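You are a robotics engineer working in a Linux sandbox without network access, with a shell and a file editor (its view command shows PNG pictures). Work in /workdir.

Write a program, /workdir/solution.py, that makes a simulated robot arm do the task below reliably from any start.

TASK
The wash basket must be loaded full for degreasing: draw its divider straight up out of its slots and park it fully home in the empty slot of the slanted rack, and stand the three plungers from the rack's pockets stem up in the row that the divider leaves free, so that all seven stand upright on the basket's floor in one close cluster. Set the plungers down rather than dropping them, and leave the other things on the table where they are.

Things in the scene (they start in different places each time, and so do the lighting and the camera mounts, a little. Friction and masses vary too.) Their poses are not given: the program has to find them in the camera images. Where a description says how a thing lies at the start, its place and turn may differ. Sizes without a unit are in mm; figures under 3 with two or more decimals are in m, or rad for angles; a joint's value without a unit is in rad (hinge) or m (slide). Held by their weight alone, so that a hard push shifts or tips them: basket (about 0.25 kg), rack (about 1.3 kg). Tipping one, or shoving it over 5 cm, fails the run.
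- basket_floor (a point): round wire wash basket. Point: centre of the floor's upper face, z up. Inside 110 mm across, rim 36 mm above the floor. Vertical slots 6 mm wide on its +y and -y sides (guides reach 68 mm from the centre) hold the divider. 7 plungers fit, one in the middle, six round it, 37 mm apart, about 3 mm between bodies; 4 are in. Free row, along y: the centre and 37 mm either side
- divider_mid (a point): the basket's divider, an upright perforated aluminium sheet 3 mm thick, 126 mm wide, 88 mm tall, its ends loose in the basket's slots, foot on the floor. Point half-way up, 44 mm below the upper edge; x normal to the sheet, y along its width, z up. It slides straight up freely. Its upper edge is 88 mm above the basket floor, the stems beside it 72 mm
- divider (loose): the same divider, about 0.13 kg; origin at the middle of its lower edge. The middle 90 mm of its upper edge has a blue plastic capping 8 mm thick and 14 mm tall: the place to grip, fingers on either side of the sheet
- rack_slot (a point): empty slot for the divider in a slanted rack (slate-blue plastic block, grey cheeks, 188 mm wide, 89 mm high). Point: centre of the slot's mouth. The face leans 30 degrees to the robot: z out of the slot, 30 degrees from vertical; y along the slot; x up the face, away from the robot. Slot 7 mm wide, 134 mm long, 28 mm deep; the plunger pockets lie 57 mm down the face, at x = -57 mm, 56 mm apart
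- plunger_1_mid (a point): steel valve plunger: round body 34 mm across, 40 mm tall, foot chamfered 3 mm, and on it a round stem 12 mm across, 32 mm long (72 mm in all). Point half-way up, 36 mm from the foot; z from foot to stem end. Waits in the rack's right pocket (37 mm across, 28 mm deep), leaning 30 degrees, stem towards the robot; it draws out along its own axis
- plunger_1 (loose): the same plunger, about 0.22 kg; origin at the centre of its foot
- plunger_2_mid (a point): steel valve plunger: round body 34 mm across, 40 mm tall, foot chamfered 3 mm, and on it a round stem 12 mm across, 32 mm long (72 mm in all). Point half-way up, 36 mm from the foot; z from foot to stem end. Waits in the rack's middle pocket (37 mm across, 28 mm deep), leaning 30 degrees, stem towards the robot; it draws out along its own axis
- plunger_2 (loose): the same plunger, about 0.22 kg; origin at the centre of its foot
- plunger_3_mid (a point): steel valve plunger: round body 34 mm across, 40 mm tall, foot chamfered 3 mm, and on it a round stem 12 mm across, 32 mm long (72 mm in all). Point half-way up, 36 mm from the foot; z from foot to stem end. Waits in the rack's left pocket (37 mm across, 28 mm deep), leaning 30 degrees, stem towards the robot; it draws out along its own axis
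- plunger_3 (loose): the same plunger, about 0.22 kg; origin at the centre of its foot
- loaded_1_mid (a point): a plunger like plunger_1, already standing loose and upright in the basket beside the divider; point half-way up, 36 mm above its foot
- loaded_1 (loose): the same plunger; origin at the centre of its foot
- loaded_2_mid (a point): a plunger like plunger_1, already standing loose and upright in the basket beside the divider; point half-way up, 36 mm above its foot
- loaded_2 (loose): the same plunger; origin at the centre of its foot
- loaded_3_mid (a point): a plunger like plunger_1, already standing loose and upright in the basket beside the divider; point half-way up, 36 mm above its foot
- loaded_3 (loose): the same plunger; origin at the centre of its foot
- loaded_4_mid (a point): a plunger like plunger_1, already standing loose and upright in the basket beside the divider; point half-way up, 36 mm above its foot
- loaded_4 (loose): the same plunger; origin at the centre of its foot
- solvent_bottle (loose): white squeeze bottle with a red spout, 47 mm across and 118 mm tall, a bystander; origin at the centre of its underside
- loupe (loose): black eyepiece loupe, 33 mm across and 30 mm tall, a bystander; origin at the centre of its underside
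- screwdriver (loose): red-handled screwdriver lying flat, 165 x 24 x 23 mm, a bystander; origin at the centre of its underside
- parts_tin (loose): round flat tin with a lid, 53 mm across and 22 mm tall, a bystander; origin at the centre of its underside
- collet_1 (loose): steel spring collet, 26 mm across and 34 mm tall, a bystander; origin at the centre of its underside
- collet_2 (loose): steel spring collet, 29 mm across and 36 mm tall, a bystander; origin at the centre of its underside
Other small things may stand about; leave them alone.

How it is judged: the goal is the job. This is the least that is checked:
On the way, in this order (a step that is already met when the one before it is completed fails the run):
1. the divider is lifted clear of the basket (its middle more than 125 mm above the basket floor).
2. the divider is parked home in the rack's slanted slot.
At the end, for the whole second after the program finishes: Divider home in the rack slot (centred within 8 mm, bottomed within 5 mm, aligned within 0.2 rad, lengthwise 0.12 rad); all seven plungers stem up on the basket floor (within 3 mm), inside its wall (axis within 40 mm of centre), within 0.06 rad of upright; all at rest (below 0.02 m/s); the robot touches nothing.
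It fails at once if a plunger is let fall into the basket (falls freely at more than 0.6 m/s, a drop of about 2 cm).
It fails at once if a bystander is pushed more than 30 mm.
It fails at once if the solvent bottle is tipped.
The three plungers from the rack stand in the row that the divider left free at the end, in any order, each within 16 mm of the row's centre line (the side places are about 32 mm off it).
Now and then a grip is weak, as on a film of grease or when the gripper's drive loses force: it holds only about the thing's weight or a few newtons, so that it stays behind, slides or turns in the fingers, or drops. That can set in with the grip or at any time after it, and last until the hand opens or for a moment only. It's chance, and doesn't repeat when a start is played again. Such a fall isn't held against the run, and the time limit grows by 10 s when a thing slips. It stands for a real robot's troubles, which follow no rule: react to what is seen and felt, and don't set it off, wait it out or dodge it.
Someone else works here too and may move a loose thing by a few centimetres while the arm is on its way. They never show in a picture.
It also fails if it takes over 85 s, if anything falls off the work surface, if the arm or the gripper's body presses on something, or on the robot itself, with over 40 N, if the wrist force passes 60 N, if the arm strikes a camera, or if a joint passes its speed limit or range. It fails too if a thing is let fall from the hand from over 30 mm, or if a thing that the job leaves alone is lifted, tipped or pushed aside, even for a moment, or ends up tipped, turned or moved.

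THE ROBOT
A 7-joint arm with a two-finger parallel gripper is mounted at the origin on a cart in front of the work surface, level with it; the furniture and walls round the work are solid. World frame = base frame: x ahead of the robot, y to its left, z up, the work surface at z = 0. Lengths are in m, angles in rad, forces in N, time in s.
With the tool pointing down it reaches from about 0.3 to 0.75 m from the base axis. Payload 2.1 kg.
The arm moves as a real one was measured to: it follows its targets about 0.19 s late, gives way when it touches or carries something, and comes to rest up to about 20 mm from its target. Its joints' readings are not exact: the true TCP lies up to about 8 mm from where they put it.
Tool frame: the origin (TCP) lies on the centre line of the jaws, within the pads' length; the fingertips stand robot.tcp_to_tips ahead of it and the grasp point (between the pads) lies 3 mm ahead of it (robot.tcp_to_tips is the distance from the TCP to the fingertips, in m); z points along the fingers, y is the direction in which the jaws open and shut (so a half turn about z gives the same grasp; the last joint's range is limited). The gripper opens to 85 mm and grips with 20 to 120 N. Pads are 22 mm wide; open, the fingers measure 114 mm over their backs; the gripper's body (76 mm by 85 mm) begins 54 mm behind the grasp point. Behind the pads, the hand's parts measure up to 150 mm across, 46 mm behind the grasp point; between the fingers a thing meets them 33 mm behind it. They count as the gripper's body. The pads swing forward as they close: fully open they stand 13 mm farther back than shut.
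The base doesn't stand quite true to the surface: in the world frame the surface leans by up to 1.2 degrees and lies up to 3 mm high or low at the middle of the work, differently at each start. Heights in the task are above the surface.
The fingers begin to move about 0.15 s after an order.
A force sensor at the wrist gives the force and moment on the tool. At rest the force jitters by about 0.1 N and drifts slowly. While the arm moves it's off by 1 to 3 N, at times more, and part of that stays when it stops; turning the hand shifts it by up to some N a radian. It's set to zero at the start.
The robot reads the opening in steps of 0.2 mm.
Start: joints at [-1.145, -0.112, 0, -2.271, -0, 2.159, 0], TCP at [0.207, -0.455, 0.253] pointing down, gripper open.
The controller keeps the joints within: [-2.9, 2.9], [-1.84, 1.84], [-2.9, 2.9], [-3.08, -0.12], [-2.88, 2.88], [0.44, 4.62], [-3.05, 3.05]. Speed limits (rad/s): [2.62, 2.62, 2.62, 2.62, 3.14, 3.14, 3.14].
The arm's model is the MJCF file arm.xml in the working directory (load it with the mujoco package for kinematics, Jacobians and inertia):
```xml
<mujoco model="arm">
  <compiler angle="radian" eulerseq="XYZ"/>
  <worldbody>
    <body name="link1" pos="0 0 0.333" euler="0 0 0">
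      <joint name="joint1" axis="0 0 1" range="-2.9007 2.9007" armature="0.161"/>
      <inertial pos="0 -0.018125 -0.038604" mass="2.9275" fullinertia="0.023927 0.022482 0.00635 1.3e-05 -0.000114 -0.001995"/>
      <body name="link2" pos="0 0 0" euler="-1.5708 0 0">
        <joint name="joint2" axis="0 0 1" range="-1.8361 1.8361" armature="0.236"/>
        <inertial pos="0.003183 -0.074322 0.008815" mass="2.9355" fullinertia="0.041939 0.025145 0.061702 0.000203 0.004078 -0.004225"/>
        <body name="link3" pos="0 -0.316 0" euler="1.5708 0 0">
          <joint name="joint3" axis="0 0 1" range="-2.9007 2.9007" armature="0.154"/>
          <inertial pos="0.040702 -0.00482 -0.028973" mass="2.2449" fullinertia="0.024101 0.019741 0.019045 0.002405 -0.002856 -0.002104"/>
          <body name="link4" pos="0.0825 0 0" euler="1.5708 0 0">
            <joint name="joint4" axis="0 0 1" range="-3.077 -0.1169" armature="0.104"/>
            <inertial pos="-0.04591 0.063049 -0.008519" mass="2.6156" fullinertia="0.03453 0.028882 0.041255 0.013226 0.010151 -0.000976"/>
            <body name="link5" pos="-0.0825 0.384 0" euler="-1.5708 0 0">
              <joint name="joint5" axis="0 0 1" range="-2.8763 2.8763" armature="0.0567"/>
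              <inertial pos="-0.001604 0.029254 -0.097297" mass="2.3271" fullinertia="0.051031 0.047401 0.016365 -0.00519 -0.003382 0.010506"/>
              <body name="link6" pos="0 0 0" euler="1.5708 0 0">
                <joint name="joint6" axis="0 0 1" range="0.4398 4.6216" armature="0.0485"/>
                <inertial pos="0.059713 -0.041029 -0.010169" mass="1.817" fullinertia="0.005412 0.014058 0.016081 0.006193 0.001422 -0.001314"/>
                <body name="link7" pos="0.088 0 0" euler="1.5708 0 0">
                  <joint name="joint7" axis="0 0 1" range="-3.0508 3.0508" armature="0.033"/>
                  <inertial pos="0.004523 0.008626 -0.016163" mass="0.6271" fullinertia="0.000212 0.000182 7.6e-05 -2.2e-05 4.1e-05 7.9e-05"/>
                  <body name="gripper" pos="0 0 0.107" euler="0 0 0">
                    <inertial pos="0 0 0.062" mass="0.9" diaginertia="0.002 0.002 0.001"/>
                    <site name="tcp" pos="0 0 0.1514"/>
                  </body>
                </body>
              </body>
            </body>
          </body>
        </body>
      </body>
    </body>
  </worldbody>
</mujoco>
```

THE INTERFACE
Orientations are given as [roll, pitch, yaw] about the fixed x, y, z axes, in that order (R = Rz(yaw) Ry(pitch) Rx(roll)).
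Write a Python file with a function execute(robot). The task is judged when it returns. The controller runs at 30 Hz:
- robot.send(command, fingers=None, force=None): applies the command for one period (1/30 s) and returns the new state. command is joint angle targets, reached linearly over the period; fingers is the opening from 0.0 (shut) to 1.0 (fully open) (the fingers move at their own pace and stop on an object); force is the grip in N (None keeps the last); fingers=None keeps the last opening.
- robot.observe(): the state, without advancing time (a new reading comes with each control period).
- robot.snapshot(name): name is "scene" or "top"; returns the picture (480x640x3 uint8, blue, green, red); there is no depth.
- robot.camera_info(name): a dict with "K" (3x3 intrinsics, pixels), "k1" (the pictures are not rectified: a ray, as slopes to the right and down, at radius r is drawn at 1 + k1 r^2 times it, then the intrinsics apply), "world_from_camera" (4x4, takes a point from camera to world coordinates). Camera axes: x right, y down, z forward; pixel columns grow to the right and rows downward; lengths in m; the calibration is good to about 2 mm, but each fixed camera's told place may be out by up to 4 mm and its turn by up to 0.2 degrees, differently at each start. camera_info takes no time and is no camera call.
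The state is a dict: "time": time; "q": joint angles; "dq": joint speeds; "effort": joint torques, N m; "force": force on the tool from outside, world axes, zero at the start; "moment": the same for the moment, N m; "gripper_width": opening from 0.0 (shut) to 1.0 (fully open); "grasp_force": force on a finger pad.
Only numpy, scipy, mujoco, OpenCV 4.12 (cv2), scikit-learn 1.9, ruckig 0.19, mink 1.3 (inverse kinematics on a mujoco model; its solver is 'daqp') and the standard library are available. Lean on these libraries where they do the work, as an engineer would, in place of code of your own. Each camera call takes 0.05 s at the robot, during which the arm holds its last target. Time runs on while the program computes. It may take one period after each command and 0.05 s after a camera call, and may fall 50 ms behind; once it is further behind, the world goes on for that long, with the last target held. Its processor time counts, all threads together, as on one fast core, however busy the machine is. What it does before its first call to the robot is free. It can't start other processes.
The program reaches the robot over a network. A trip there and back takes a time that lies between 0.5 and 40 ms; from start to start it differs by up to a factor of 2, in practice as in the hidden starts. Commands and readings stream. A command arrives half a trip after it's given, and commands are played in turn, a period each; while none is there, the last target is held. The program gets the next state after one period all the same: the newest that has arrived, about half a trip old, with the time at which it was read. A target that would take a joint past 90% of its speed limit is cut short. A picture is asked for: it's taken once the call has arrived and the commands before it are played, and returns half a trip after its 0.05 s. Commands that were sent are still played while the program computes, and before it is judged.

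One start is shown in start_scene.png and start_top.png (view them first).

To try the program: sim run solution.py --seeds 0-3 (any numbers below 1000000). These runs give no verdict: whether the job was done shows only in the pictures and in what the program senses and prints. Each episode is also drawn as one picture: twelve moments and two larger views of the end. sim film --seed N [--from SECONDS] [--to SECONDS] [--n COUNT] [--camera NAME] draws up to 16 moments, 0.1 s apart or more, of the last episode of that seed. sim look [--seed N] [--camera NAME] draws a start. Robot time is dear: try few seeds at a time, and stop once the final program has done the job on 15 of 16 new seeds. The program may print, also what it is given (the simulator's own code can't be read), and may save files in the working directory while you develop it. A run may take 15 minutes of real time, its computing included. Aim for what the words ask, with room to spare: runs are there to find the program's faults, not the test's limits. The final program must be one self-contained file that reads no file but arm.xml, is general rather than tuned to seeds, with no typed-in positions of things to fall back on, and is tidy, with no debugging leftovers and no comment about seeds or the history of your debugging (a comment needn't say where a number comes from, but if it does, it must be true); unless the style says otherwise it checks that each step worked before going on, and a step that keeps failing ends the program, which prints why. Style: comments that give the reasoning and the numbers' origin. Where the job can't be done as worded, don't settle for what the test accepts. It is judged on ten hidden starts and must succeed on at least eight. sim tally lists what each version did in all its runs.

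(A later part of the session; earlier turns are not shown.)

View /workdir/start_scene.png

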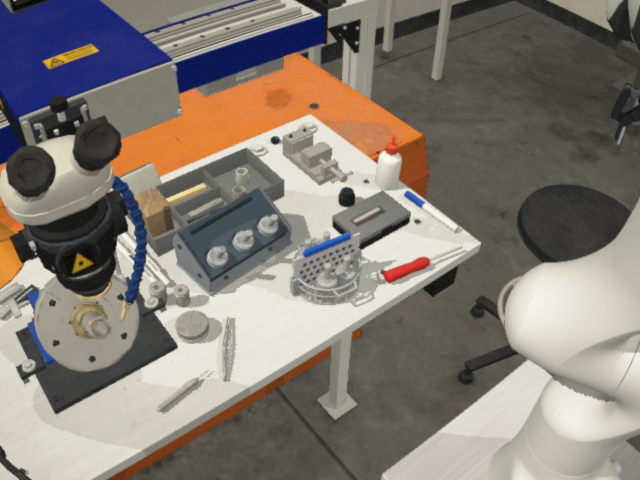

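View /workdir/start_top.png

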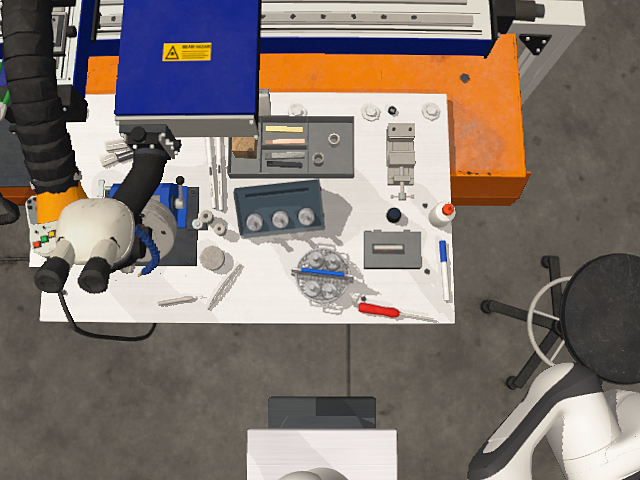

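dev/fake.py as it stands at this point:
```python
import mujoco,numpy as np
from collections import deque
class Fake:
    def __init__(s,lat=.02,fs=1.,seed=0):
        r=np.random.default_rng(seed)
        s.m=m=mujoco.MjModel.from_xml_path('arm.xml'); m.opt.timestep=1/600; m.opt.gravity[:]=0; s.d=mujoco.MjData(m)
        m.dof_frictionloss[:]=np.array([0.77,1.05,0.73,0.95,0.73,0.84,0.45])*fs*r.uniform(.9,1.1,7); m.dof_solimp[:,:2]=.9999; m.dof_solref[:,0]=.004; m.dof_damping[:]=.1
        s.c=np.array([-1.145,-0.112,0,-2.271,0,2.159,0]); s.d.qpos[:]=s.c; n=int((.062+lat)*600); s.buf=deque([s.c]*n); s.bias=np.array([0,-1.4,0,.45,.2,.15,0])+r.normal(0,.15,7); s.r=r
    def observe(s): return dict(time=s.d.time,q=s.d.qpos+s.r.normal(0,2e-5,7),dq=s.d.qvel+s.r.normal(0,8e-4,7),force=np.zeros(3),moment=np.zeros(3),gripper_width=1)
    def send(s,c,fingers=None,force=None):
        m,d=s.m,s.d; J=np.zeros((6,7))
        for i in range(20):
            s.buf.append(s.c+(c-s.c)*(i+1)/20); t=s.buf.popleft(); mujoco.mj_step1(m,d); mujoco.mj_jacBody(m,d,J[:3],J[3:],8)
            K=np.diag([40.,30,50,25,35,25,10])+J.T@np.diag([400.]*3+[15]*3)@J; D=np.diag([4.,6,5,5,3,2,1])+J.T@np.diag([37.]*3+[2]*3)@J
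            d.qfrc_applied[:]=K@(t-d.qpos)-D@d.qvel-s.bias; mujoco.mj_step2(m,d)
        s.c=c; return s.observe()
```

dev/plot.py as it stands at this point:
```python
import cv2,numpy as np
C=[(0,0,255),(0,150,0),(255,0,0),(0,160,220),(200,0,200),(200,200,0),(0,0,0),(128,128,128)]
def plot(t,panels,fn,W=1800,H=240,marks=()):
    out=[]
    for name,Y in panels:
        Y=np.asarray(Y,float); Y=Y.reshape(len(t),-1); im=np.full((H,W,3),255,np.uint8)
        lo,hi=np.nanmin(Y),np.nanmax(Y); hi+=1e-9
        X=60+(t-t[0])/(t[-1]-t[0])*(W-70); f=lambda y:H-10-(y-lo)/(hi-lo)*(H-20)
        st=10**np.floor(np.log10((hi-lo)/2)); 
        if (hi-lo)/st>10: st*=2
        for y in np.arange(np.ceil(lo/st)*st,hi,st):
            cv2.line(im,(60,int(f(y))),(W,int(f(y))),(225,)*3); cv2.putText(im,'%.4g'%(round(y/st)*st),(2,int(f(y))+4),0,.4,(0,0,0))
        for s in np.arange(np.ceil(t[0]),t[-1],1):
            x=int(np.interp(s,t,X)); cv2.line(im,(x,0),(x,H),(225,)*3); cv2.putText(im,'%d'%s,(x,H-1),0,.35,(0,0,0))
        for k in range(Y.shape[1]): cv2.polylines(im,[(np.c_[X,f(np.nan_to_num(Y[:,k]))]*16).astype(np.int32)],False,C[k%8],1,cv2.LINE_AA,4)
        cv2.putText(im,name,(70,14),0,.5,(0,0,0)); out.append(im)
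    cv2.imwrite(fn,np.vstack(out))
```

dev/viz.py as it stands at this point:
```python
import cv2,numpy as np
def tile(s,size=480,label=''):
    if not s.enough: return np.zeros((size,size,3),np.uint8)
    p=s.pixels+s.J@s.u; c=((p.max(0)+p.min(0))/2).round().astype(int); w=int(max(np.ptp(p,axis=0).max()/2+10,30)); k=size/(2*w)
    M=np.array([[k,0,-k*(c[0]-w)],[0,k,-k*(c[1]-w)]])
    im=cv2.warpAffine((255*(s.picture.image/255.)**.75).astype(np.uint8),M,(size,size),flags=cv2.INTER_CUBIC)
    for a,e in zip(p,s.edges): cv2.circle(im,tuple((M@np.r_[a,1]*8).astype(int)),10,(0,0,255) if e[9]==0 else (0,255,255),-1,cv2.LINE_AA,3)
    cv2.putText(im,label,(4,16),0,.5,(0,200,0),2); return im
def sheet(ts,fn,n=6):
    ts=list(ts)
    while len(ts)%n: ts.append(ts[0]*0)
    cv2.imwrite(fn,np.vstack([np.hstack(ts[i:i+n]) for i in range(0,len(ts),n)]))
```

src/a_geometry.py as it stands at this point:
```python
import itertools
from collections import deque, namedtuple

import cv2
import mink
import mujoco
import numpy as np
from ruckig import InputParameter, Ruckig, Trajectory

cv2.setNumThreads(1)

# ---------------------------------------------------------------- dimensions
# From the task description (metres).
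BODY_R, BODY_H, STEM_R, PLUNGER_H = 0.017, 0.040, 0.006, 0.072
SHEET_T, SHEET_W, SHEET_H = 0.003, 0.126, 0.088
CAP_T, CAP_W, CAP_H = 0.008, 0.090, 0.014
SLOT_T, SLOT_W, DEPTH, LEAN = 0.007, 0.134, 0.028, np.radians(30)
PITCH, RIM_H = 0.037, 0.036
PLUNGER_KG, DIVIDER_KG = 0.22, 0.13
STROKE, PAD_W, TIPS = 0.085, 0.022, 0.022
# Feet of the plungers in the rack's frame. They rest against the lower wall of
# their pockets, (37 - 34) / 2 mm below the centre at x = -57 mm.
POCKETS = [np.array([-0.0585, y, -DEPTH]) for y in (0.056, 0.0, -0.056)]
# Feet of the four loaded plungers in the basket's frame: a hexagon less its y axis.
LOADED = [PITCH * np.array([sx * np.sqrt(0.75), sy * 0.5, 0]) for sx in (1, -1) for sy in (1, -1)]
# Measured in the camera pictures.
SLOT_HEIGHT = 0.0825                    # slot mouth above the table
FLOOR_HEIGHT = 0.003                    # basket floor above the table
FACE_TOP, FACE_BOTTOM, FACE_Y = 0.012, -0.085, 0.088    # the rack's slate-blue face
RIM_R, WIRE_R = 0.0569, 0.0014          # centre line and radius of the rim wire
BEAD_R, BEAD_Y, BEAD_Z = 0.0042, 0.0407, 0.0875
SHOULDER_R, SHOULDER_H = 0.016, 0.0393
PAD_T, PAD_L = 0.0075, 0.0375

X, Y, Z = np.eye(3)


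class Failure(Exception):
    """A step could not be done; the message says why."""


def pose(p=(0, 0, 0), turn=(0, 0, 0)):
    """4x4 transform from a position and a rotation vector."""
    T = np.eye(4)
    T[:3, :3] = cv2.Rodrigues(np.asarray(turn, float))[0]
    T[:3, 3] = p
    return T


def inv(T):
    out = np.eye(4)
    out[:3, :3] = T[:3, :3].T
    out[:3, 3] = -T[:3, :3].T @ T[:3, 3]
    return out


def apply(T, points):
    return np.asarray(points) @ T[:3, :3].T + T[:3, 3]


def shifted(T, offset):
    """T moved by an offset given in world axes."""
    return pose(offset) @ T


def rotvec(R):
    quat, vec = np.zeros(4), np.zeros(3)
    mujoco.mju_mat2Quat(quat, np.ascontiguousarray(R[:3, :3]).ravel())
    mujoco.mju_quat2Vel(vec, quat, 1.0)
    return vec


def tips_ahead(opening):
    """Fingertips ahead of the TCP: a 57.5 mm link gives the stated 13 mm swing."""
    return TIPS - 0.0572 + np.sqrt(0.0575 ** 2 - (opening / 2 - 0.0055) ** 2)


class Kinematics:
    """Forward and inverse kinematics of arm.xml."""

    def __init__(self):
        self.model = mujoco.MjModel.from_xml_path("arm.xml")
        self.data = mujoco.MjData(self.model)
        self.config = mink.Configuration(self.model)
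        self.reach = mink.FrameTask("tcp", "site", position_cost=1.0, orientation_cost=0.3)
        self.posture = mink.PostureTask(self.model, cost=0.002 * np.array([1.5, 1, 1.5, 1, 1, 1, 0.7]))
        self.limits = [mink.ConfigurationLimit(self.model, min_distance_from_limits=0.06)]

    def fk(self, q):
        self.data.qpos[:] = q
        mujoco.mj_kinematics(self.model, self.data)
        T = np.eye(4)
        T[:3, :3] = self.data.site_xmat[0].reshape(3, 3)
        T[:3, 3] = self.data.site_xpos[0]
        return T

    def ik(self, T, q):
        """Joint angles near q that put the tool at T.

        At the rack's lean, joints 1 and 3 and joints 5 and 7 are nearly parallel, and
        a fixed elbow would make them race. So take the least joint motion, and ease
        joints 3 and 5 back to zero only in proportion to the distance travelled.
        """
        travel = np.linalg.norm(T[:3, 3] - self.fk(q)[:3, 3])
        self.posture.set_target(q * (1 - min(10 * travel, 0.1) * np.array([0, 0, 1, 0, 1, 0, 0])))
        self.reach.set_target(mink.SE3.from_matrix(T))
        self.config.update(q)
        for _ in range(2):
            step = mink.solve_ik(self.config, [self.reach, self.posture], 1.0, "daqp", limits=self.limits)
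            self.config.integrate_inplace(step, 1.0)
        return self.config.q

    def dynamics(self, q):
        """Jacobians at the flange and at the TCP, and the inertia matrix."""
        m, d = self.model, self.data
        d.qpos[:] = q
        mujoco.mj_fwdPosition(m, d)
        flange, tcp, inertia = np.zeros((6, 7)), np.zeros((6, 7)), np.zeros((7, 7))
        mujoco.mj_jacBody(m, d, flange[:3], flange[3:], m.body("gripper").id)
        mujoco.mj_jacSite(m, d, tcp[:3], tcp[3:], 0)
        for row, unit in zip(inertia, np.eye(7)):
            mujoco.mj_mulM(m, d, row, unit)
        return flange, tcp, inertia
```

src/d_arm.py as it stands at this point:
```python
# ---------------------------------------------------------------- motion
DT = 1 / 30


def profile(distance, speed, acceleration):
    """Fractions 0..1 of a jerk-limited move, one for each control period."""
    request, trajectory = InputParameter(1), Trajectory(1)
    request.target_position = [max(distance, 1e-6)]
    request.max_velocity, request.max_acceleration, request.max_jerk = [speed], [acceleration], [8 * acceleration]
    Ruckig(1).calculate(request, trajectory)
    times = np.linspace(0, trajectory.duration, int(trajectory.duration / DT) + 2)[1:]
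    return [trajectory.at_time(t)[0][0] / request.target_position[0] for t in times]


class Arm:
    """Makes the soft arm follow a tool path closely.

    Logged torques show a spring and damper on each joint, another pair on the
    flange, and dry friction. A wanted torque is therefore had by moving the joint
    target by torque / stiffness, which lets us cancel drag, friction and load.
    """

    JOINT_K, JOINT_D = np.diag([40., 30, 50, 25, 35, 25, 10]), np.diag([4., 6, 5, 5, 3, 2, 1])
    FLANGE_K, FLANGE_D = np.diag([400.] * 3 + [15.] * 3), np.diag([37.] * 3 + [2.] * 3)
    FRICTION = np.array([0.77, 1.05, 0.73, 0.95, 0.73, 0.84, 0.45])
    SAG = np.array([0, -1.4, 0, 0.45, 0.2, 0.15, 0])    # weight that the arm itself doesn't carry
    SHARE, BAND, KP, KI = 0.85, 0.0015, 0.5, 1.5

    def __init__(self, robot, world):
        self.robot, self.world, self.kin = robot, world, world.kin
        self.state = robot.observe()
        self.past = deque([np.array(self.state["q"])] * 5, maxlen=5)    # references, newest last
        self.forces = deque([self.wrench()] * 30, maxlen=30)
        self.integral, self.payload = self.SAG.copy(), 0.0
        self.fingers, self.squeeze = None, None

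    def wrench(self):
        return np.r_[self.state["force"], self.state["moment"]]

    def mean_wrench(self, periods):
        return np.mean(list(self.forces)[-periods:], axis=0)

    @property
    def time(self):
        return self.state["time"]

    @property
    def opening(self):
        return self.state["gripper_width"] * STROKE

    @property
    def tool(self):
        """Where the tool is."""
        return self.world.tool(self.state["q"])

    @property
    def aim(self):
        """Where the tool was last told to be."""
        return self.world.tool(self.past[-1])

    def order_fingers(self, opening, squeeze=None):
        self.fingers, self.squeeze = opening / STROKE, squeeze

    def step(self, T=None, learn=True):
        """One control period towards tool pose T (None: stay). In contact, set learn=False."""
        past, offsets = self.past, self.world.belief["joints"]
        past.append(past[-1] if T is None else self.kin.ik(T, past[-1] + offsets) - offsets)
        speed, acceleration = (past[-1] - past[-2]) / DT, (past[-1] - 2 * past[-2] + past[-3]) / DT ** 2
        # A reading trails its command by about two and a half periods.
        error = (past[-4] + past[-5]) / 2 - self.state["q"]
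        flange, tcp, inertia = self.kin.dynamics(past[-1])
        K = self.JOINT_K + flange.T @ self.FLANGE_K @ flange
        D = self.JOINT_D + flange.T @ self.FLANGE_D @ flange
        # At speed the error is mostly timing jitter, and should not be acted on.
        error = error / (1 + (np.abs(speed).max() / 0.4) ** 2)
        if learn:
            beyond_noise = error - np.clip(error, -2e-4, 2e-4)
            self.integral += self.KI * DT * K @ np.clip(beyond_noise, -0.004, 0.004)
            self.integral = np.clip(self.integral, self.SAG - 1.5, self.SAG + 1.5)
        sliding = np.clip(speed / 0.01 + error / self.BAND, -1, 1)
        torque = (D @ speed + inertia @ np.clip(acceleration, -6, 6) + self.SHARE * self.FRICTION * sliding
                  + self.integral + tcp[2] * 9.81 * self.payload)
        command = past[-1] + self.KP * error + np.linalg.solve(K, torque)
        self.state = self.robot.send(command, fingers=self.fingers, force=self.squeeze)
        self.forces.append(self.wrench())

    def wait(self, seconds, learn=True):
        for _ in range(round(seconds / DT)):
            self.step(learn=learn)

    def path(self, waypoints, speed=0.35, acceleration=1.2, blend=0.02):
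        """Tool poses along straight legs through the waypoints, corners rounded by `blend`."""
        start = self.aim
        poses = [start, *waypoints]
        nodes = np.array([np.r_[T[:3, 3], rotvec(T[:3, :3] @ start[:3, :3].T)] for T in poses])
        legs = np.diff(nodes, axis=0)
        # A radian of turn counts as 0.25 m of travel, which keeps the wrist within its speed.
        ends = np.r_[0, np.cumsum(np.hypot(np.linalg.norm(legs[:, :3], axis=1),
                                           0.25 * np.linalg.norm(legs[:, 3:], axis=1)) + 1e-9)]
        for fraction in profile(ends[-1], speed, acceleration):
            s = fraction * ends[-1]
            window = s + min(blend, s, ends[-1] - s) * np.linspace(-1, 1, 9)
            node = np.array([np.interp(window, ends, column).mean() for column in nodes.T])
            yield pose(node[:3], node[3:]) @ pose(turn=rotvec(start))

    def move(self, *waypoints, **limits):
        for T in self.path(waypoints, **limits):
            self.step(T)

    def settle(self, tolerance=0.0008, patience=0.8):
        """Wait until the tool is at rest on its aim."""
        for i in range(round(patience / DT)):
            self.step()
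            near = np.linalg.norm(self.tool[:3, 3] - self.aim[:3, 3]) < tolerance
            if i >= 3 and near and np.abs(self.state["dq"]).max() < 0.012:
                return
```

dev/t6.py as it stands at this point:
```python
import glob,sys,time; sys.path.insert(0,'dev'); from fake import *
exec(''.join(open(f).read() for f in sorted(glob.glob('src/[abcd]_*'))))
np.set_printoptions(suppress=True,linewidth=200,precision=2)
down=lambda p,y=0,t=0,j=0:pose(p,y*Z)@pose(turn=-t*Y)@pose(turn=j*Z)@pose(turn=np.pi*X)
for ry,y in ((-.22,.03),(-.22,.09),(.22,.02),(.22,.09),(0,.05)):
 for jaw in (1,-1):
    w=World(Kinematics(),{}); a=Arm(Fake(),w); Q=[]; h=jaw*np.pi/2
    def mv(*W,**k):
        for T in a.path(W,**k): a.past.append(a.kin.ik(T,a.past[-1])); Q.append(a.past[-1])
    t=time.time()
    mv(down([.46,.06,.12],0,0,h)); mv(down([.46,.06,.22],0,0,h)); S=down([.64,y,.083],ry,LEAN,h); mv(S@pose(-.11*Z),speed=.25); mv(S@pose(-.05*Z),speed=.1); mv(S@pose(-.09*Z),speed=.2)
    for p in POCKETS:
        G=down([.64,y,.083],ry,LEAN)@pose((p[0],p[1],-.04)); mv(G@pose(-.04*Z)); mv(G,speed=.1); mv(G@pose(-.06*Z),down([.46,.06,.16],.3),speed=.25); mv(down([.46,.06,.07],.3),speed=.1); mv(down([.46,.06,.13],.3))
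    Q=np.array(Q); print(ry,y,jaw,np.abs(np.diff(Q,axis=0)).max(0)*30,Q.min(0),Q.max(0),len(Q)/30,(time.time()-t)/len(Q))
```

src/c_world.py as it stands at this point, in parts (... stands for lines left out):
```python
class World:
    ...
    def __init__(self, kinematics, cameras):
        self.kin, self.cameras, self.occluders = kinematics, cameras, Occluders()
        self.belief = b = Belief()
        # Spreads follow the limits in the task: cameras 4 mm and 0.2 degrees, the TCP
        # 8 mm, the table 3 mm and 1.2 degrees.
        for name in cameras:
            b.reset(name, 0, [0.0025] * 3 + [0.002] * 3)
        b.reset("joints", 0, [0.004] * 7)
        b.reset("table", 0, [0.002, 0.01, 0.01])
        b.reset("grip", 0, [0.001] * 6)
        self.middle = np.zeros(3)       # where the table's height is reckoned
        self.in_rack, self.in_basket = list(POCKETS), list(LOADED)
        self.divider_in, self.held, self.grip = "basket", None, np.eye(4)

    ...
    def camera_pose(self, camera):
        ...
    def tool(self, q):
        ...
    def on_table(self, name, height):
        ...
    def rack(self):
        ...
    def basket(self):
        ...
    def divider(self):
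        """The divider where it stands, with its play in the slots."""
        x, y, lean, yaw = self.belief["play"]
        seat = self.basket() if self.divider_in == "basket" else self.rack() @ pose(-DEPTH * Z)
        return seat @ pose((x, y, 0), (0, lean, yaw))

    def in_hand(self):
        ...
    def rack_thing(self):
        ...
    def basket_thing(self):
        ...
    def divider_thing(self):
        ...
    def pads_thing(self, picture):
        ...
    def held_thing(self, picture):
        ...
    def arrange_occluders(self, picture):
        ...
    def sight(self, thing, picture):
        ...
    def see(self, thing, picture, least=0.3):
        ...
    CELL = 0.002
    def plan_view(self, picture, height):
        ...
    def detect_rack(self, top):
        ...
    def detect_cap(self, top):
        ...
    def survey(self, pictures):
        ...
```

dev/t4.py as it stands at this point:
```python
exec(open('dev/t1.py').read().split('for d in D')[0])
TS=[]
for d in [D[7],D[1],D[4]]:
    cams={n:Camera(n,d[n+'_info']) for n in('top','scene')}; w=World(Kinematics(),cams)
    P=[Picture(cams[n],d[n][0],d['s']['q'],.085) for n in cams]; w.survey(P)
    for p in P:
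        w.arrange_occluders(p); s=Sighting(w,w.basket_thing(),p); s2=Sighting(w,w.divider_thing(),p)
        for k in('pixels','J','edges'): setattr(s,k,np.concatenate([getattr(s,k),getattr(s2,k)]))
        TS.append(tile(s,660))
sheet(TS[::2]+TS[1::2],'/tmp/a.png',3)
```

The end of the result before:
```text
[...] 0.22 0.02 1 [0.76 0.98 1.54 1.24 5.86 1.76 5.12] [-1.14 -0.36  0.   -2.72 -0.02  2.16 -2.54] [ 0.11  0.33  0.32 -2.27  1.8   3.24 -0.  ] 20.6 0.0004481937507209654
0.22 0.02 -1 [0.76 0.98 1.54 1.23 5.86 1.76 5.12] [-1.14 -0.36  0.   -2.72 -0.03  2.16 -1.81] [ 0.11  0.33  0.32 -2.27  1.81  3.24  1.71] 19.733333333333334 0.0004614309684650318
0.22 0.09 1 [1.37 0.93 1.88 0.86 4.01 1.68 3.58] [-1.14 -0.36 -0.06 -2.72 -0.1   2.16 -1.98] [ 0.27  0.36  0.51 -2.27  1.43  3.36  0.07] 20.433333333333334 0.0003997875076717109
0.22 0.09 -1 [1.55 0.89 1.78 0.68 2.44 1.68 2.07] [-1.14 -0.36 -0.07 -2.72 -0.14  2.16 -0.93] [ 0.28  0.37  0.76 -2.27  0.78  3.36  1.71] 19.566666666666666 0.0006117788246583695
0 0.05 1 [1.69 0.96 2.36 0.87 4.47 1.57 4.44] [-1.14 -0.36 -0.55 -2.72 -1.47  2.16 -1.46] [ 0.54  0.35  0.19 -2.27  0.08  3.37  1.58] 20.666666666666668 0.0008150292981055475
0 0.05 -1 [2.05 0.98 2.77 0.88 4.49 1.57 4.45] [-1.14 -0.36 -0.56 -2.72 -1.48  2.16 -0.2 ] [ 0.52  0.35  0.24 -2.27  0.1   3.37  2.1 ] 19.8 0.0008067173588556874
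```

```bash
cd /workdir; python - <<'E'
s=open('src/a_geometry.py').read()
a=s.index("        self.posture = mink"); b=s.index("        self.limits")
s=s[:a]+'''        self.tidy = mink.PostureTask(self.model, cost=[0, 0, 0.003, 0, 0.002, 0, 0])
        self.tidy.set_target(np.zeros(7))
        self.still = mink.DampingTask(self.model, cost=0.002)
'''+s[b:]
a=s.index("    def ik("); b=s.index("    def dynamics")
s=s[:a]+'''    def _solve(self, T, q, posture, steps, stride):
        self.reach.set_target(mink.SE3.from_matrix(T))
        self.config.update(q)
        for _ in range(steps):
            step = mink.solve_ik(self.config, [self.reach, posture], 1.0, "daqp", limits=self.limits)
            self.config.integrate_inplace(step / max(1.0, np.abs(step).max() / stride), 1.0)
            if np.abs(step).max() < 1e-3:
                break
        return self.config.q

    def follow(self, T, q):
        """The least joint motion from q that takes the tool to a nearby pose T."""
        return self._solve(T, q, self.still, 2, 0.05)

    def reach_pose(self, T, q):
        """Joint angles for any pose T, with the elbow up and the wrist untwisted."""
        q = self._solve(T, self._solve(T, q, self.tidy, 15, 0.35), self.still, 5, 0.1)
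        if np.abs(self.fk(q) - T).max() > 0.002:
            raise Failure(f"the arm cannot reach {np.round(T[:3, 3], 3)}")
        return q

'''+s[b:]
open('src/a_geometry.py','w').write(s)
s=open('src/d_arm.py').read()
s=s.replace('''    def step(self, T=None, learn=True):
        """One control period towards tool pose T (None: stay). In contact, set learn=False."""
        past, offsets = self.past, self.world.belief["joints"]
        past.append(past[-1] if T is None else self.kin.ik(T, past[-1] + offsets) - offsets)
''','''    def step(self, T=None, learn=True):
        """One control period towards tool pose T (None: stay). In contact, set learn=False."""
        q, offsets = self.past[-1], self.world.belief["joints"]
        self.track(q if T is None else self.kin.follow(T, q + offsets) - offsets, learn)

    def track(self, reference, learn=True):
        past = self.past
        past.append(reference)
''')
a=s.index("    def path("); b=s.index("    def settle")
s=s[:a]+'''    def straight(self, goal, speed, acceleration=0.5):
        """Tool poses, one a period, along the straight line to the goal."""
        start = self.aim
        shift, turn = (goal - start)[:3, 3], rotvec(inv(start) @ goal)
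        for fraction in profile(max(np.linalg.norm(shift), 0.2 * np.linalg.norm(turn)), speed, acceleration):
            yield shifted(start @ pose(turn=fraction * turn), fraction * shift)

    def slide(self, goal, speed=0.1, learn=True):
        for T in self.straight(goal, speed):
            self.step(T, learn)

    def transfer(self, *waypoints, speed=1.3, acceleration=3.5):
        """Move through the waypoints in joint space, rounding the corners.

        At the rack's lean, joints 1 and 3 and joints 5 and 7 are nearly parallel, so
        a long straight tool path would make them race.
        """
        offsets, nodes = self.world.belief["joints"], [self.past[-1]]
        for T in waypoints:
            nodes.append(self.kin.reach_pose(T, nodes[-1] + offsets) - offsets)
        nodes = np.array(nodes)
        # The light wrist joints count for less, and so may turn faster than `speed`.
        legs = np.linalg.norm(np.diff(nodes, axis=0) * [1.2, 1.5, 1, 1.2, 0.7, 0.8, 0.65], axis=1)
        ends = np.r_[0, np.cumsum(legs + 1e-9)]
        for fraction in profile(ends[-1], speed, acceleration):
            s = fraction * ends[-1]
            window = s + min(0.1, s, ends[-1] - s) * np.linspace(-1, 1, 15)
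            self.track(np.array([np.interp(window, ends, joint).mean() for joint in nodes.T]))

'''+s[b:]
open('src/d_arm.py','w').write(s)
E
cat > dev/t6.py <<'E'
import glob,sys,time; sys.path.insert(0,'dev'); from fake import *
exec(''.join(open(f).read() for f in sorted(glob.glob('src/[abcd]_*'))))
np.set_printoptions(suppress=True,linewidth=220,precision=2)
down=lambda p,y=0,t=0,j=0:pose(p,y*Z)@pose(turn=-t*Y)@pose(turn=j*Z)@pose(turn=np.pi*X)
for ry,y in ((-.22,.03),(-.22,.09),(.22,.02),(.22,.09),(0,.05)):
 for jaw in (1,-1):
    w=World(Kinematics(),{}); a=Arm(Fake(),w); Q=[]; h=jaw*np.pi/2; dev=[]
    def tr(q,l=1): a.past.append(q); Q.append(q)
    a.track=tr
    def mv(*W):
        n=len(Q); p0=a.aim[:3,3]; a.transfer(*W); P=np.array([a.kin.fk(q)[:3,3] for q in Q[n:]])-p0; u=P[-1]/np.linalg.norm(P[-1]); e=P-np.outer(P@u,u); dev.append(e[np.argmax(np.linalg.norm(e,axis=1))]*1e3)
    t=time.time()
    mv(down([.46,.06,.12],0,0,h)); a.slide(down([.46,.06,.2],0,0,h)); S=down([.64,y,.083],ry,LEAN,h); mv(S@pose(-.12*Z)); a.slide(S@pose(-.07*Z),speed=.08); a.slide(S@pose(-.1*Z),speed=.1)
    for p in POCKETS:
        G=down([.64,y,.083],ry,LEAN)@pose((p[0],p[1],-.04)); mv(G@pose(-.045*Z)); a.slide(G); a.slide(G@pose(-.05*Z)); mv(down([.46,.06,.16],.3)); a.slide(down([.46,.06,.07],.3)); a.slide(down([.46,.06,.13],.3))
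    Q=np.array(Q); print(ry,y,jaw,np.abs(np.diff(Q,axis=0)).max(0)*30,Q.min(0),Q.max(0),len(Q)/30); print('    ',*np.round(dev))
E
python dev/t6.py
```

```text
-0.22 0.03 1 [0.89 0.37 0.14 0.35 1.12 0.86 1.87] [-1.14 -0.14 -0.2  -2.52 -1.68  2.16 -1.44] [ 0.29  0.33  0.   -2.27  0.    3.14  1.76] 27.166666666666668
     [ 91. -45.  -2.] [ -3. -24.   2.] [ 3. -4.  0.] [ -0. -11.  24.] [ -3. -28.   8.] [  2. -34.  17.] [ 14. -31.   6.] [ 19. -35.   8.]
-0.22 0.03 -1 [0.85 0.37 0.14 0.35 1.12 0.86 1.71] [-1.14 -0.14 -0.2  -2.52 -1.68  2.16 -0.17] [ 0.29  0.33  0.   -2.27  0.    3.14  2.67] 26.833333333333332
     [ 91. -45.  -2.] [ -3. -24.   2.] [ 3. -4.  0.] [ -0. -11.  24.] [ -3. -28.   8.] [  2. -34.  17.] [ 14. -31.   6.] [ 19. -35.   8.]
-0.22 0.09 1 [0.89 0.35 0.14 0.3  1.11 0.72 1.88] [-1.14 -0.14 -0.2  -2.52 -1.56  2.16 -1.44] [ 0.42  0.36  0.   -2.26  0.    3.07  1.75] 27.133333333333333
     [ 91. -45.  -2.] [ 11. -30.   1.] [ 3. -3. -0.] [  5. -37.  17.] [ 18. -31.   6.] [ 23. -35.   7.] [ 23. -22.   4.] [ 27. -24.   4.]
-0.22 0.09 -1 [0.85 0.35 0.14 0.3  1.11 0.72 1.74] [-1.14 -0.14 -0.2  -2.52 -1.56  2.16 -0.17] [ 0.42  0.36  0.   -2.26  0.    3.07  2.8 ] 26.866666666666667
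     [ 91. -45.  -2.] [ 11. -30.   1.] [ 3. -3. -0.] [  5. -37.  17.] [ 18. -31.   6.] [ 23. -35.   7.] [ 23. -22.   4.] [ 27. -24.   4.]
0.22 0.02 1 [1.21 0.37 1.11 0.35 1.26 0.92 1.65] [-1.14 -0.14 -0.   -2.64 -0.41  2.16 -2.48] [ 0.13  0.33  0.57 -2.27  1.58  3.37  0.16] 25.966666666666665
     [ 91. -45.  -2.] [13. 30. -3.] [ 3. -2.  1.] [37. 30.  5.] [28. 41.  9.] [33. 44.  7.] [ -2. -17. -13.] [ -5. -22.  -9.]
0.22 0.02 -1 [1.21 0.37 1.11 0.35 1.26 0.92 1.9 ] [-1.14 -0.14 -0.   -2.64 -0.41  2.16 -1.68] [ 0.13  0.33  0.57 -2.27  1.58  3.37  1.7 ] 26.566666666666666
     [ 91. -45.  -2.] [13. 30. -3.] [ 3. -2.  1.] [37. 30.  5.] [28. 41.  9.] [33. 44.  7.] [ -2. -17. -13.] [ -5. -22.  -9.]
0.22 0.09 1 [0.89 0.39 0.74 0.34 1.3  1.4  1.17] [-1.14 -0.14 -0.04 -2.63 -0.23  2.16 -2.02] [ 0.27  0.36  0.43 -2.27  1.43  3.36  0.05] 24.6
     [ 91. -45.  -2.] [-3. 15. -5.] [ 6. -4.  2.] [23. 46.  8.] [  1. -11. -11.] [ -1. -15.  -9.] [ 3. -4. -9.] [ 2. -5. -7.]
0.22 0.09 -1 [0.85 0.39 0.74 0.34 1.15 1.4  1.85] [-1.14 -0.14 -0.04 -2.63 -0.23  2.16 -1.53] [ 0.27  0.36  0.43 -2.27  1.43  3.36  1.7 ] 25.333333333333332
     [ 91. -45.  -2.] [-3. 15. -5.] [ 6. -4.  2.] [23. 46.  8.] [  1. -11. -11.] [ -1. -15.  -9.] [ 3. -4. -9.] [ 2. -5. -7.]
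0 0.05 1 [1.02 0.36 0.97 0.24 0.58 1.36 1.75] [-1.14 -0.14 -0.75 -2.64 -0.42  2.16 -1.44] [ 1.03  0.34  0.05 -2.27  0.26  3.37  0.11] 25.266666666666666
     [ 91. -45.  -2.] [ -2. -12.  -5.] [ 0.  1. -2.] [ 3.  7. -8.] [  1.  15. -11.] [ -1.  19. -10.] [ -5.   9. -19.] [-12.  10. -18.]
0 0.05 -1 [1.02 0.36 0.97 0.24 0.58 1.36 1.9 ] [-1.14 -0.14 -0.75 -2.64 -0.42  2.16 -0.17] [ 1.03  0.34  0.05 -2.27  0.26  3.37  2.03] 25.7
     [ 91. -45.  -2.] [ -2. -12.  -5.] [ 0.  1. -2.] [ 3.  7. -8.] [  1.  15. -11.] [ -1.  19. -10.] [ -5.   9. -19.] [-12.  10. -18.]
```

```bash
cd /workdir; python - <<'E'
s=open('src/a_geometry.py').read()
s=s.replace('''        self.tidy = mink''','''        self.place = mink.FrameTask("tcp", "site", position_cost=1.0, orientation_cost=0.0)
        self.tidy = mink''')
s=s.replace('''    def _solve(self, T, q, posture, steps, stride):
        self.reach.set_target(''','''    def _solve(self, T, q, tasks, steps, stride):
        tasks[0].set_target(''').replace('[self.reach, posture]','tasks')
s=s.replace('self._solve(T, q, self.still, 2, 0.05)','''self._solve(T, q, [self.reach, self.still], 2, 0.05)

    def pin(self, point, q):
        """The least joint motion from q that takes the TCP to a nearby point."""
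        return self._solve(pose(point), q, [self.place, self.still], 2, 0.3)''')
s=s.replace('q = self._solve(T, self._solve(T, q, self.tidy, 15, 0.35), self.still, 5, 0.1)','''q = self._solve(T, q, [self.reach, self.tidy], 15, 0.35)
        q = self._solve(T, q, [self.reach, self.still], 5, 0.1)''')
open('src/a_geometry.py','w').write(s)
s=open('src/d_arm.py').read()
a=s.index("    def transfer("); b=s.index("    def settle")
s=s[:a]+'''    def transfer(self, *waypoints, speed=1.2, acceleration=3.0):
        """Take the TCP along straight legs through the waypoints, rounding the corners.

        At the rack's lean, joints 1 and 3 and joints 5 and 7 are nearly parallel, and
        prescribing the tool's turn all the way would make them race. So the turn is
        left to interpolation in joint space.
        """
        offsets = self.world.belief["joints"]
        nodes = [np.r_[self.past[-1] + offsets, self.aim[:3, 3]]]
        for T in waypoints:
            nodes.append(np.r_[self.kin.reach_pose(T, nodes[-1][:7]), T[:3, 3]])
        nodes = np.array(nodes)
        # The light wrist joints count for less, and so may turn faster than `speed`.
        legs = np.linalg.norm(np.diff(nodes, axis=0) * [1, 1, 1, 1, 0.7, 0.8, 0.65, 2, 2, 2], axis=1)
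        ends = np.r_[0, np.cumsum(legs + 1e-9)]
        for fraction in profile(ends[-1], speed, acceleration):
            s = fraction * ends[-1]
            window = s + min(0.1, s, ends[-1] - s) * np.linspace(-1, 1, 15)
            node = np.array([np.interp(window, ends, column).mean() for column in nodes.T])
            self.track(self.kin.pin(node[7:], node[:7]) - offsets)

'''+s[b:]+'''    def feel(self, depth, speed, tare, limit=4.0):
        """Advance along the fingers, giving way sideways, until `limit` newtons resist.

        Returns True on contact. The sideways force is taken from the moment, which is
        far quieter than the force reading while the arm moves.
        """
        start, aside, strikes = self.aim, np.zeros(3), 0
        axis = start[:3, 2]
        for T in itertools.chain(self.straight(start @ pose(depth * Z), speed), [start @ pose(depth * Z)] * 4):
            load = self.mean_wrench(2) - tare
            push = np.cross(load[3:], axis) / self.LEVER
            size = np.linalg.norm(push) + 1e-9
            aside += push / size * np.clip(0.006 * (size - 0.7), 0, 0.02) * DT
            strikes = strikes + 1 if -load[:3] @ axis > limit else 0
            if strikes >= 2:
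                return True
            self.step(shifted(T, aside), learn=size < 0.7 and -load[:3] @ axis < 1.5)
        return False

    def relax(self, seconds):
        """Let the aim drift to where the tool is being held, so that the arm stops pushing."""
        for _ in range(round(seconds / DT)):
            self.step(shifted(self.aim, 0.3 * (self.tool - self.aim)[:3, 3]), learn=False)


'''
s=s.replace("                return\n\n\n    def feel","                return\n\n    def feel")
s=s.replace("    SHARE,","    LEVER = 0.22\n    SHARE,")
open('src/d_arm.py','w').write(s)
E
cat > src/e_job.py <<'E'
# ---------------------------------------------------------------- the job
FLIP = pose(turn=np.pi * X)     # a tool pointing down a part's z axis, jaws along its y


class Job:
    def __init__(self, robot, kinematics):
        self.robot = robot
        self.world = World(kinematics, {name: Camera(name, robot.camera_info(name)) for name in ("top", "scene")})
        self.belief = self.world.belief
        self.arm = Arm(robot, self.world)

    def say(self, *a):
        print(f"{self.arm.time:5.1f}", *a)

    def look(self, *names):
        arm = self.arm
        return [Picture(self.world.cameras[name], self.robot.snapshot(name), np.array(arm.state["q"]), arm.opening)
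                for name in names]

    def close(self, width, tare):
        arm = self.arm
        arm.order_fingers(0.0, 70)
        arm.wait(0.2)
        for _ in range(12):
            before = arm.opening
            arm.relax(0.1)
            if abs(arm.opening - before) < 3e-4 and arm.state["grasp_force"] > 1:
                break
        self.say('closed', arm.opening, arm.state['grasp_force'], (arm.mean_wrench(2) - tare).round(2))
        return abs(arm.opening - width) < 0.002

    def take(self, kind, standing, blocks, nominal, play):
        world, q = self.world, self.arm.state["q"]
        world.held, world.grip = kind, nominal
        self.belief.reset("grip", 0, [0.02, 0.0002, 0.02, 0.003, 0.1, 0.003])

        def mismatch():
            tool = world.tool(q)
            a, b = world.in_hand(), inv(tool) @ standing()
            return np.r_[(a - b)[:3, 3], rotvec(a @ inv(b))[1]]
        self.belief.constrain(mismatch, ["joints", "grip", "table"] + blocks, play)

    def tool_for(self, T):
        return T @ inv(self.world.in_hand())

    def divider(self):
        world, arm = self.world, self.arm
        options = [pose((0, 0, 0.075 + TIPS), s * np.pi / 2 * Z) @ FLIP for s in (1, -1)]
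        home = np.array([0, 0.2, 0, -2.4, 0, 2.6, 0])
        grasp = min(options, key=lambda G: max(abs(world.kin.reach_pose(T @ G, home)[6]) for T in (world.basket(), world.rack())))
        arm.order_fingers(0.036)
        hover = lambda h: world.divider() @ pose(h * Z) @ grasp
        arm.transfer(shifted(hover(0.1), [-0.03, -0.06, 0]), hover(0.035), speed=1.5)
        arm.settle()
        scene, = self.look("scene")
        world.see(world.pads_thing(scene), scene)
        world.see(world.divider_thing(), scene)
        arm.slide(hover(0.02)); arm.settle(0.0015)
        tare = arm.mean_wrench(4)
        self.say('touch', arm.feel(0.02, 0.05, tare))
        self.close(CAP_T, tare)
        self.take("divider", world.divider, ["basket", "play"], inv(grasp), [0.0007, 0.003, 0.0005, 0.005])
        arm.payload = DIVIDER_KG
        arm.slide(arm.aim @ pose(-0.045 * Z), 0.08)
        arm.slide(arm.aim @ pose(-0.065 * Z), 0.2)
        arm.settle(0.002)
        scene, = self.look("scene")
        world.see(world.held_thing(scene), scene)
        world.see(world.basket_thing(), scene)
        above = lambda h, dx=0, dy=0: self.tool_for(world.rack() @ pose((dx, dy, h)))
        arm.transfer(above(0.055), above(0.02))
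        arm.settle()
        for p in self.look("scene", "top"):
            world.see(world.held_thing(p), p)
            world.see(world.rack_thing(), p)
        self.say('grip', (self.belief['grip'] * 1e3).round(1), (self.belief['joints'] * 1e3).round(1))
        height = lambda: (inv(world.rack()) @ arm.tool @ world.in_hand())[:3, 3]
        for dx in (0, 0.003, -0.003, 0.006, -0.006):
            arm.slide(above(0.007, dx)); arm.settle()
            tare = arm.mean_wrench(4)
            hit = arm.feel(0.014, 0.025, tare) or arm.feel(0.03, 0.035, tare)
            self.say('insert', hit, (height() * 1e3).round(1), (arm.mean_wrench(2) - tare).round(2))
            if height()[2] < -DEPTH + 0.008:
                break
        else:
            raise Failure("slot")
        q = arm.state['q']
        self.belief.constrain(lambda: (inv(world.rack()) @ world.tool(q) @ world.in_hand())[:3, 3] + DEPTH * Z,
                              ["joints", "grip", "table", "rack"], [0.0015, 0.003, 0.0005])
        arm.relax(0.2)
        arm.order_fingers(0.036); arm.payload = 0
        arm.wait(0.5, learn=False)
        world.held, world.divider_in = None, "rack"
        self.belief.reset("play", [0.001, 0, -0.1, 0], [0.001, 0.002, 0.04, 0.01])
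        arm.slide(arm.aim @ pose(-0.035 * Z), 0.15)

    def plunger(self, pocket, place):
        world, arm = self.world, self.arm
        grasp = pose((0, 0, BODY_H + 0.003 + TIPS)) @ FLIP
        standing = lambda: world.rack() @ pose(pocket)
        hover = lambda h: standing() @ pose(h * Z) @ grasp
        arm.order_fingers(0.034)
        arm.transfer(hover(0.085), hover(0.04))
        arm.settle(0.0015)
        for p in self.look("scene", "top"):
            world.see(world.rack_thing(), p)
            world.see(world.divider_thing(), p)
        arm.slide(hover(0.036)); arm.settle(0.0015)
        tare = arm.mean_wrench(4)
        self.say('touch', arm.feel(0.036, 0.06, tare))
        self.close(2 * STEM_R, tare)
        self.take("plunger", standing, ["rack"], inv(grasp), [0.0005, 0.002, 0.0005, 0.01])
        world.in_rack = [p for p in world.in_rack if p is not pocket]
        arm.payload = PLUNGER_KG
        arm.slide(arm.aim @ pose(-0.045 * Z), 0.08)
        above = lambda h, d=(0, 0, 0): self.tool_for(world.basket() @ pose(place + h * Z + d))
        arm.transfer(hover(0.09), above(0.1), above(0.085))
        arm.settle(0.002)
        scene, = self.look("scene")
        world.see(world.pads_thing(scene), scene)
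        world.see(world.held_thing(scene), scene)
        world.see(world.basket_thing(), scene)
        self.say('grip', (self.belief['grip'] * 1e3).round(1), (self.belief['joints'] * 1e3).round(1))
        height = lambda: (inv(world.basket()) @ arm.tool @ world.in_hand())[:3, 3]
        for d in [(0, 0, 0)] + [(0.004 * np.cos(a), 0.004 * np.sin(a), 0) for a in np.arange(6) * np.pi / 3]:
            arm.slide(above(0.047, d)); arm.settle()
            tare = arm.mean_wrench(4)
            hit = arm.feel(0.055, 0.03, tare, 5)
            self.say('insert', hit, (height() * 1e3).round(1), (arm.mean_wrench(2) - tare).round(2))
            if height()[2] < 0.008:
                break
            arm.slide(arm.aim @ pose(-0.005 * Z))
        else:
            raise Failure("place")
        q = arm.state['q']
        self.belief.constrain(lambda: (inv(world.basket()) @ world.tool(q) @ world.in_hand())[2:3, 3],
                              ["joints", "grip", "table", "basket"], [0.0005])
        arm.relax(0.2)
        arm.order_fingers(0.021); arm.payload = 0
        world.in_basket.append(height() * [1, 1, 0])
        arm.wait(0.4, learn=False)
        world.held = None
        arm.slide(arm.aim @ pose(-0.05 * Z), 0.15)

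    def run(self):
        self.world.survey(self.look("top", "scene"))
        self.divider()
        for pocket, y in zip((POCKETS[0], POCKETS[2], POCKETS[1]), (0.0355, -0.0355, 0)):
            self.plunger(pocket, y * Y)
        self.arm.transfer(shifted(self.arm.aim, [0, 0, 0.06]), shifted(self.arm.aim, [-0.08, -0.22, 0.1]))
        self.arm.settle(0.002)
        for p in self.look("top", "scene"):
            self.world.see(self.world.basket_thing(), p)
            self.world.see(self.world.divider_thing(), p)


def execute(robot):
    try:
        Job(robot, Kinematics()).run()
    except Failure as failure:
        print("Stopped:", failure)
E
cat > dev/hook.py <<'E'


# ---- dev instrumentation
import pickle as _pk, time as _time, traceback as _tb
_LOG={'s':[],'sight':[],'pics':[]}
_track=Arm.track
def _t(self,ref,learn=True):
    _track(self,ref,learn); T=self.world.tool((self.past[-3]+self.past[-4])/2)
    _LOG['s'].append(dict(self.state,ref=ref,tool=self.tool,err=(self.tool-T)[:3,3],integral=self.integral.copy()))
Arm.track=_t
_sight=World.sight
def _s(self,thing,picture,*a,**k):
    s,v=_sight(self,thing,picture,*a,**k)
    if not any(p is picture.image for p in _LOG['pics']): _LOG['pics'].append(picture.image)
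    if s.enough: _LOG['sight'].append(dict(t=_LOG['s'][-1]['time'] if _LOG['s'] else 0,v=v,p=s.pixels+s.J@s.u,p0=s.pixels,edges=s.edges,image=picture.image,u=np.linalg.norm(s.u),b='+'.join(thing.blocks[-1:]),q=picture.q,cam=picture.camera.name,opening=picture.opening,x=self.belief.x.copy(),P=self.belief.P.copy(),blocks=dict(self.belief.blocks),w={k:(list(getattr(self,k)) if k.startswith('in_') else getattr(self,k)) for k in('middle','in_rack','in_basket','divider_in','held','grip')}))
    return s,v
World.sight=_s
_execute=execute
def execute(robot):
    info={n:robot.camera_info(n) for n in('top','scene')}
    try: _execute(robot)
    except Exception: print(_tb.format_exc())
    _LOG['info']=info; tag='%05d'%(int(abs(info['top']['world_from_camera'][0][3])*1e7)%100000); print('tag',tag)
    _pk.dump(_LOG,open(f'data/r{tag}.pkl','wb'))
E
cat > dev/build.sh <<'E'
cat src/[0a-e]_*.py > solution.py; cat solution.py dev/hook.py > dev/run.py
E
cat > dev/show.py <<'E'
import sys,pickle; sys.path.insert(0,'dev'); from plot import *; from viz import *
from types import SimpleNamespace as N
L=pickle.load(open(f'data/r{sys.argv[1]}.pkl','rb')); t0,t1=(map(float,sys.argv[2:4]) if len(sys.argv)>3 else (0,999))
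S=[s for s in L['s'] if t0<=s['time']<=t1]; g=lambda k:np.array([s[k] for s in S])
plot(g('time'),[('tool',g('tool')[:,:3,3]*1e3-[450,0,100]),('err',np.clip(g('err')*1e3,-6,6)),('F',g('force')),('M',g('moment')),('w mm/grasp N',np.c_[np.minimum(g('gripper_width')*85,40),g('grasp_force')]),('int',g('integral'))],'/tmp/a.png',H=220)
T=[tile(N(enough=1,pixels=s['p'],J=np.zeros((1,2,1)),u=np.zeros(1),picture=N(image=s['image']),edges=s['edges']),250,'%.1f %s %.2f u%.1f d%.1f'%(s['t'],s['b'],s['v'],s['u'],np.linalg.norm((s['p']-s['p0']).mean(0)))) for s in L['sight'] if t0<=s['t']<=t1]
if T: sheet(T[:64],'/tmp/b.png',8)
E
python dev/t6.py | tail -8; sh dev/build.sh; sim run dev/run.py --seeds 1
```

```text
0.22 0.09 1 [0.81 0.4  0.74 0.39 1.21 1.35 1.09] [-1.14 -0.23 -0.04 -2.63 -0.23  2.11 -2.02] [ 0.27  0.36  0.43 -2.27  1.43  3.36  0.05] 25.366666666666667
     [0. 0. 0.] [-0.  0. -0.] [ 0. -0.  0.] [ 0. -0.  0.] [ 0. -0.  0.] [0. 0. 0.] [-0.  0. -0.] [-0. -0. -0.]
0.22 0.09 -1 [0.79 0.4  0.74 0.38 1.1  1.35 1.68] [-1.14 -0.23 -0.04 -2.63 -0.23  2.11 -1.53] [ 0.27  0.36  0.43 -2.27  1.43  3.36  1.7 ] 26.2
     [-0.  0.  0.] [-0.  0. -0.] [ 0. -0.  0.] [ 0. -0.  0.] [ 0. -0.  0.] [0. 0. 0.] [-0.  0. -0.] [-0. -0. -0.]
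0 0.05 1 [1.02 0.4  0.97 0.39 0.54 1.34 1.6 ] [-1.14 -0.23 -0.75 -2.64 -0.42  2.11 -1.44] [ 1.03  0.34  0.05 -2.27  0.26  3.37  0.11] 25.9
     [0. 0. 0.] [-0. -0. -0.] [ 0.  0. -0.] [-0. -0. -0.] [ 0.  0. -0.] [0. 0. 0.] [ 0. -0.  0.] [ 0. -0.  0.]
0 0.05 -1 [1.02 0.4  0.97 0.38 0.54 1.34 1.74] [-1.14 -0.23 -0.75 -2.64 -0.42  2.11 -0.17] [ 1.03  0.34  0.05 -2.27  0.26  3.37  2.03] 26.366666666666667
     [-0.  0.  0.] [-0. -0. -0.] [-0.  0. -0.] [-0. -0. -0.] [ 0.  0. -0.] [0. 0. 0.] [ 0. -0.  0.] [ 0. -0.  0.]
seed 1: ran (50.74 s, 0.21 s of it while the program computed)
  peaks (forces smoothed over 0.04 s; joint_speed as a share of its limit): {'wrist_N': 8.72, 'joint_speed': 0.63}
  printed:
      4.8 touch False
      5.3 closed 0.006001756440281032 70.47761678695679 [ 0.03  0.14 -1.07  0.    0.    0.01]
      8.9 grip [-2.   0.   0.8 -1.8 -3.  -2.6] [ 5.3  1.2  5.4  0.3  5.1  1.5 -4. ]
     11.6 insert True [  1.2   0.5 -32.8] [-12.43  -1.42  15.74  -0.75   0.75  -0.42]
     16.6 touch False
     17.1 closed 0.009802868852459016 68.322833776474 [ 0.8   0.27 -1.67  0.09  0.01  0.05]
     20.0 grip [-0.6  0.  -0.6 -0.2 -0.3  0. ] [ 5.5 -2.5  5.3 -1.8  5.8  4.3 -4.6]
     22.7 insert True [ 1.1 35.8  2.2] [-2.07  0.08 12.84  0.05  0.85 -0.02]
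     27.9 touch False
     28.4 closed 0.009802868852459016 68.27014088630676 [ 0.89 -0.18 -1.45 -0.    0.01  0.  ]
     31.6 grip [-1.5  0.1 -1.1 -1.1  1.7  0. ] [ 5.9 -2.5  5.4 -0.4  5.3  4.  -3.9]
     34.8 insert True [  1.  -35.2   3.3] [-1.84  0.56  9.49  0.16  0.76 -0.01]
     39.9 touch False
     40.4 closed 0.009802868852459016 68.13948154449463 [ 0.48  0.13 -1.88  0.09  0.03  0.05]
     43.4 grip [-0.2  0.  -0.2 -0.1  0.2  0. ] [ 4.4 -2.2  4.9 -0.4  4.7  6.8 -4.5]
     46.3 insert True [0.9 0.4 2.1] [-2.54  0.55 13.15  0.16  0.78 -0.02]
    tag 65579
seed 1 drawn, picture: /workdir/pics/film_10_1.png
1 run
```

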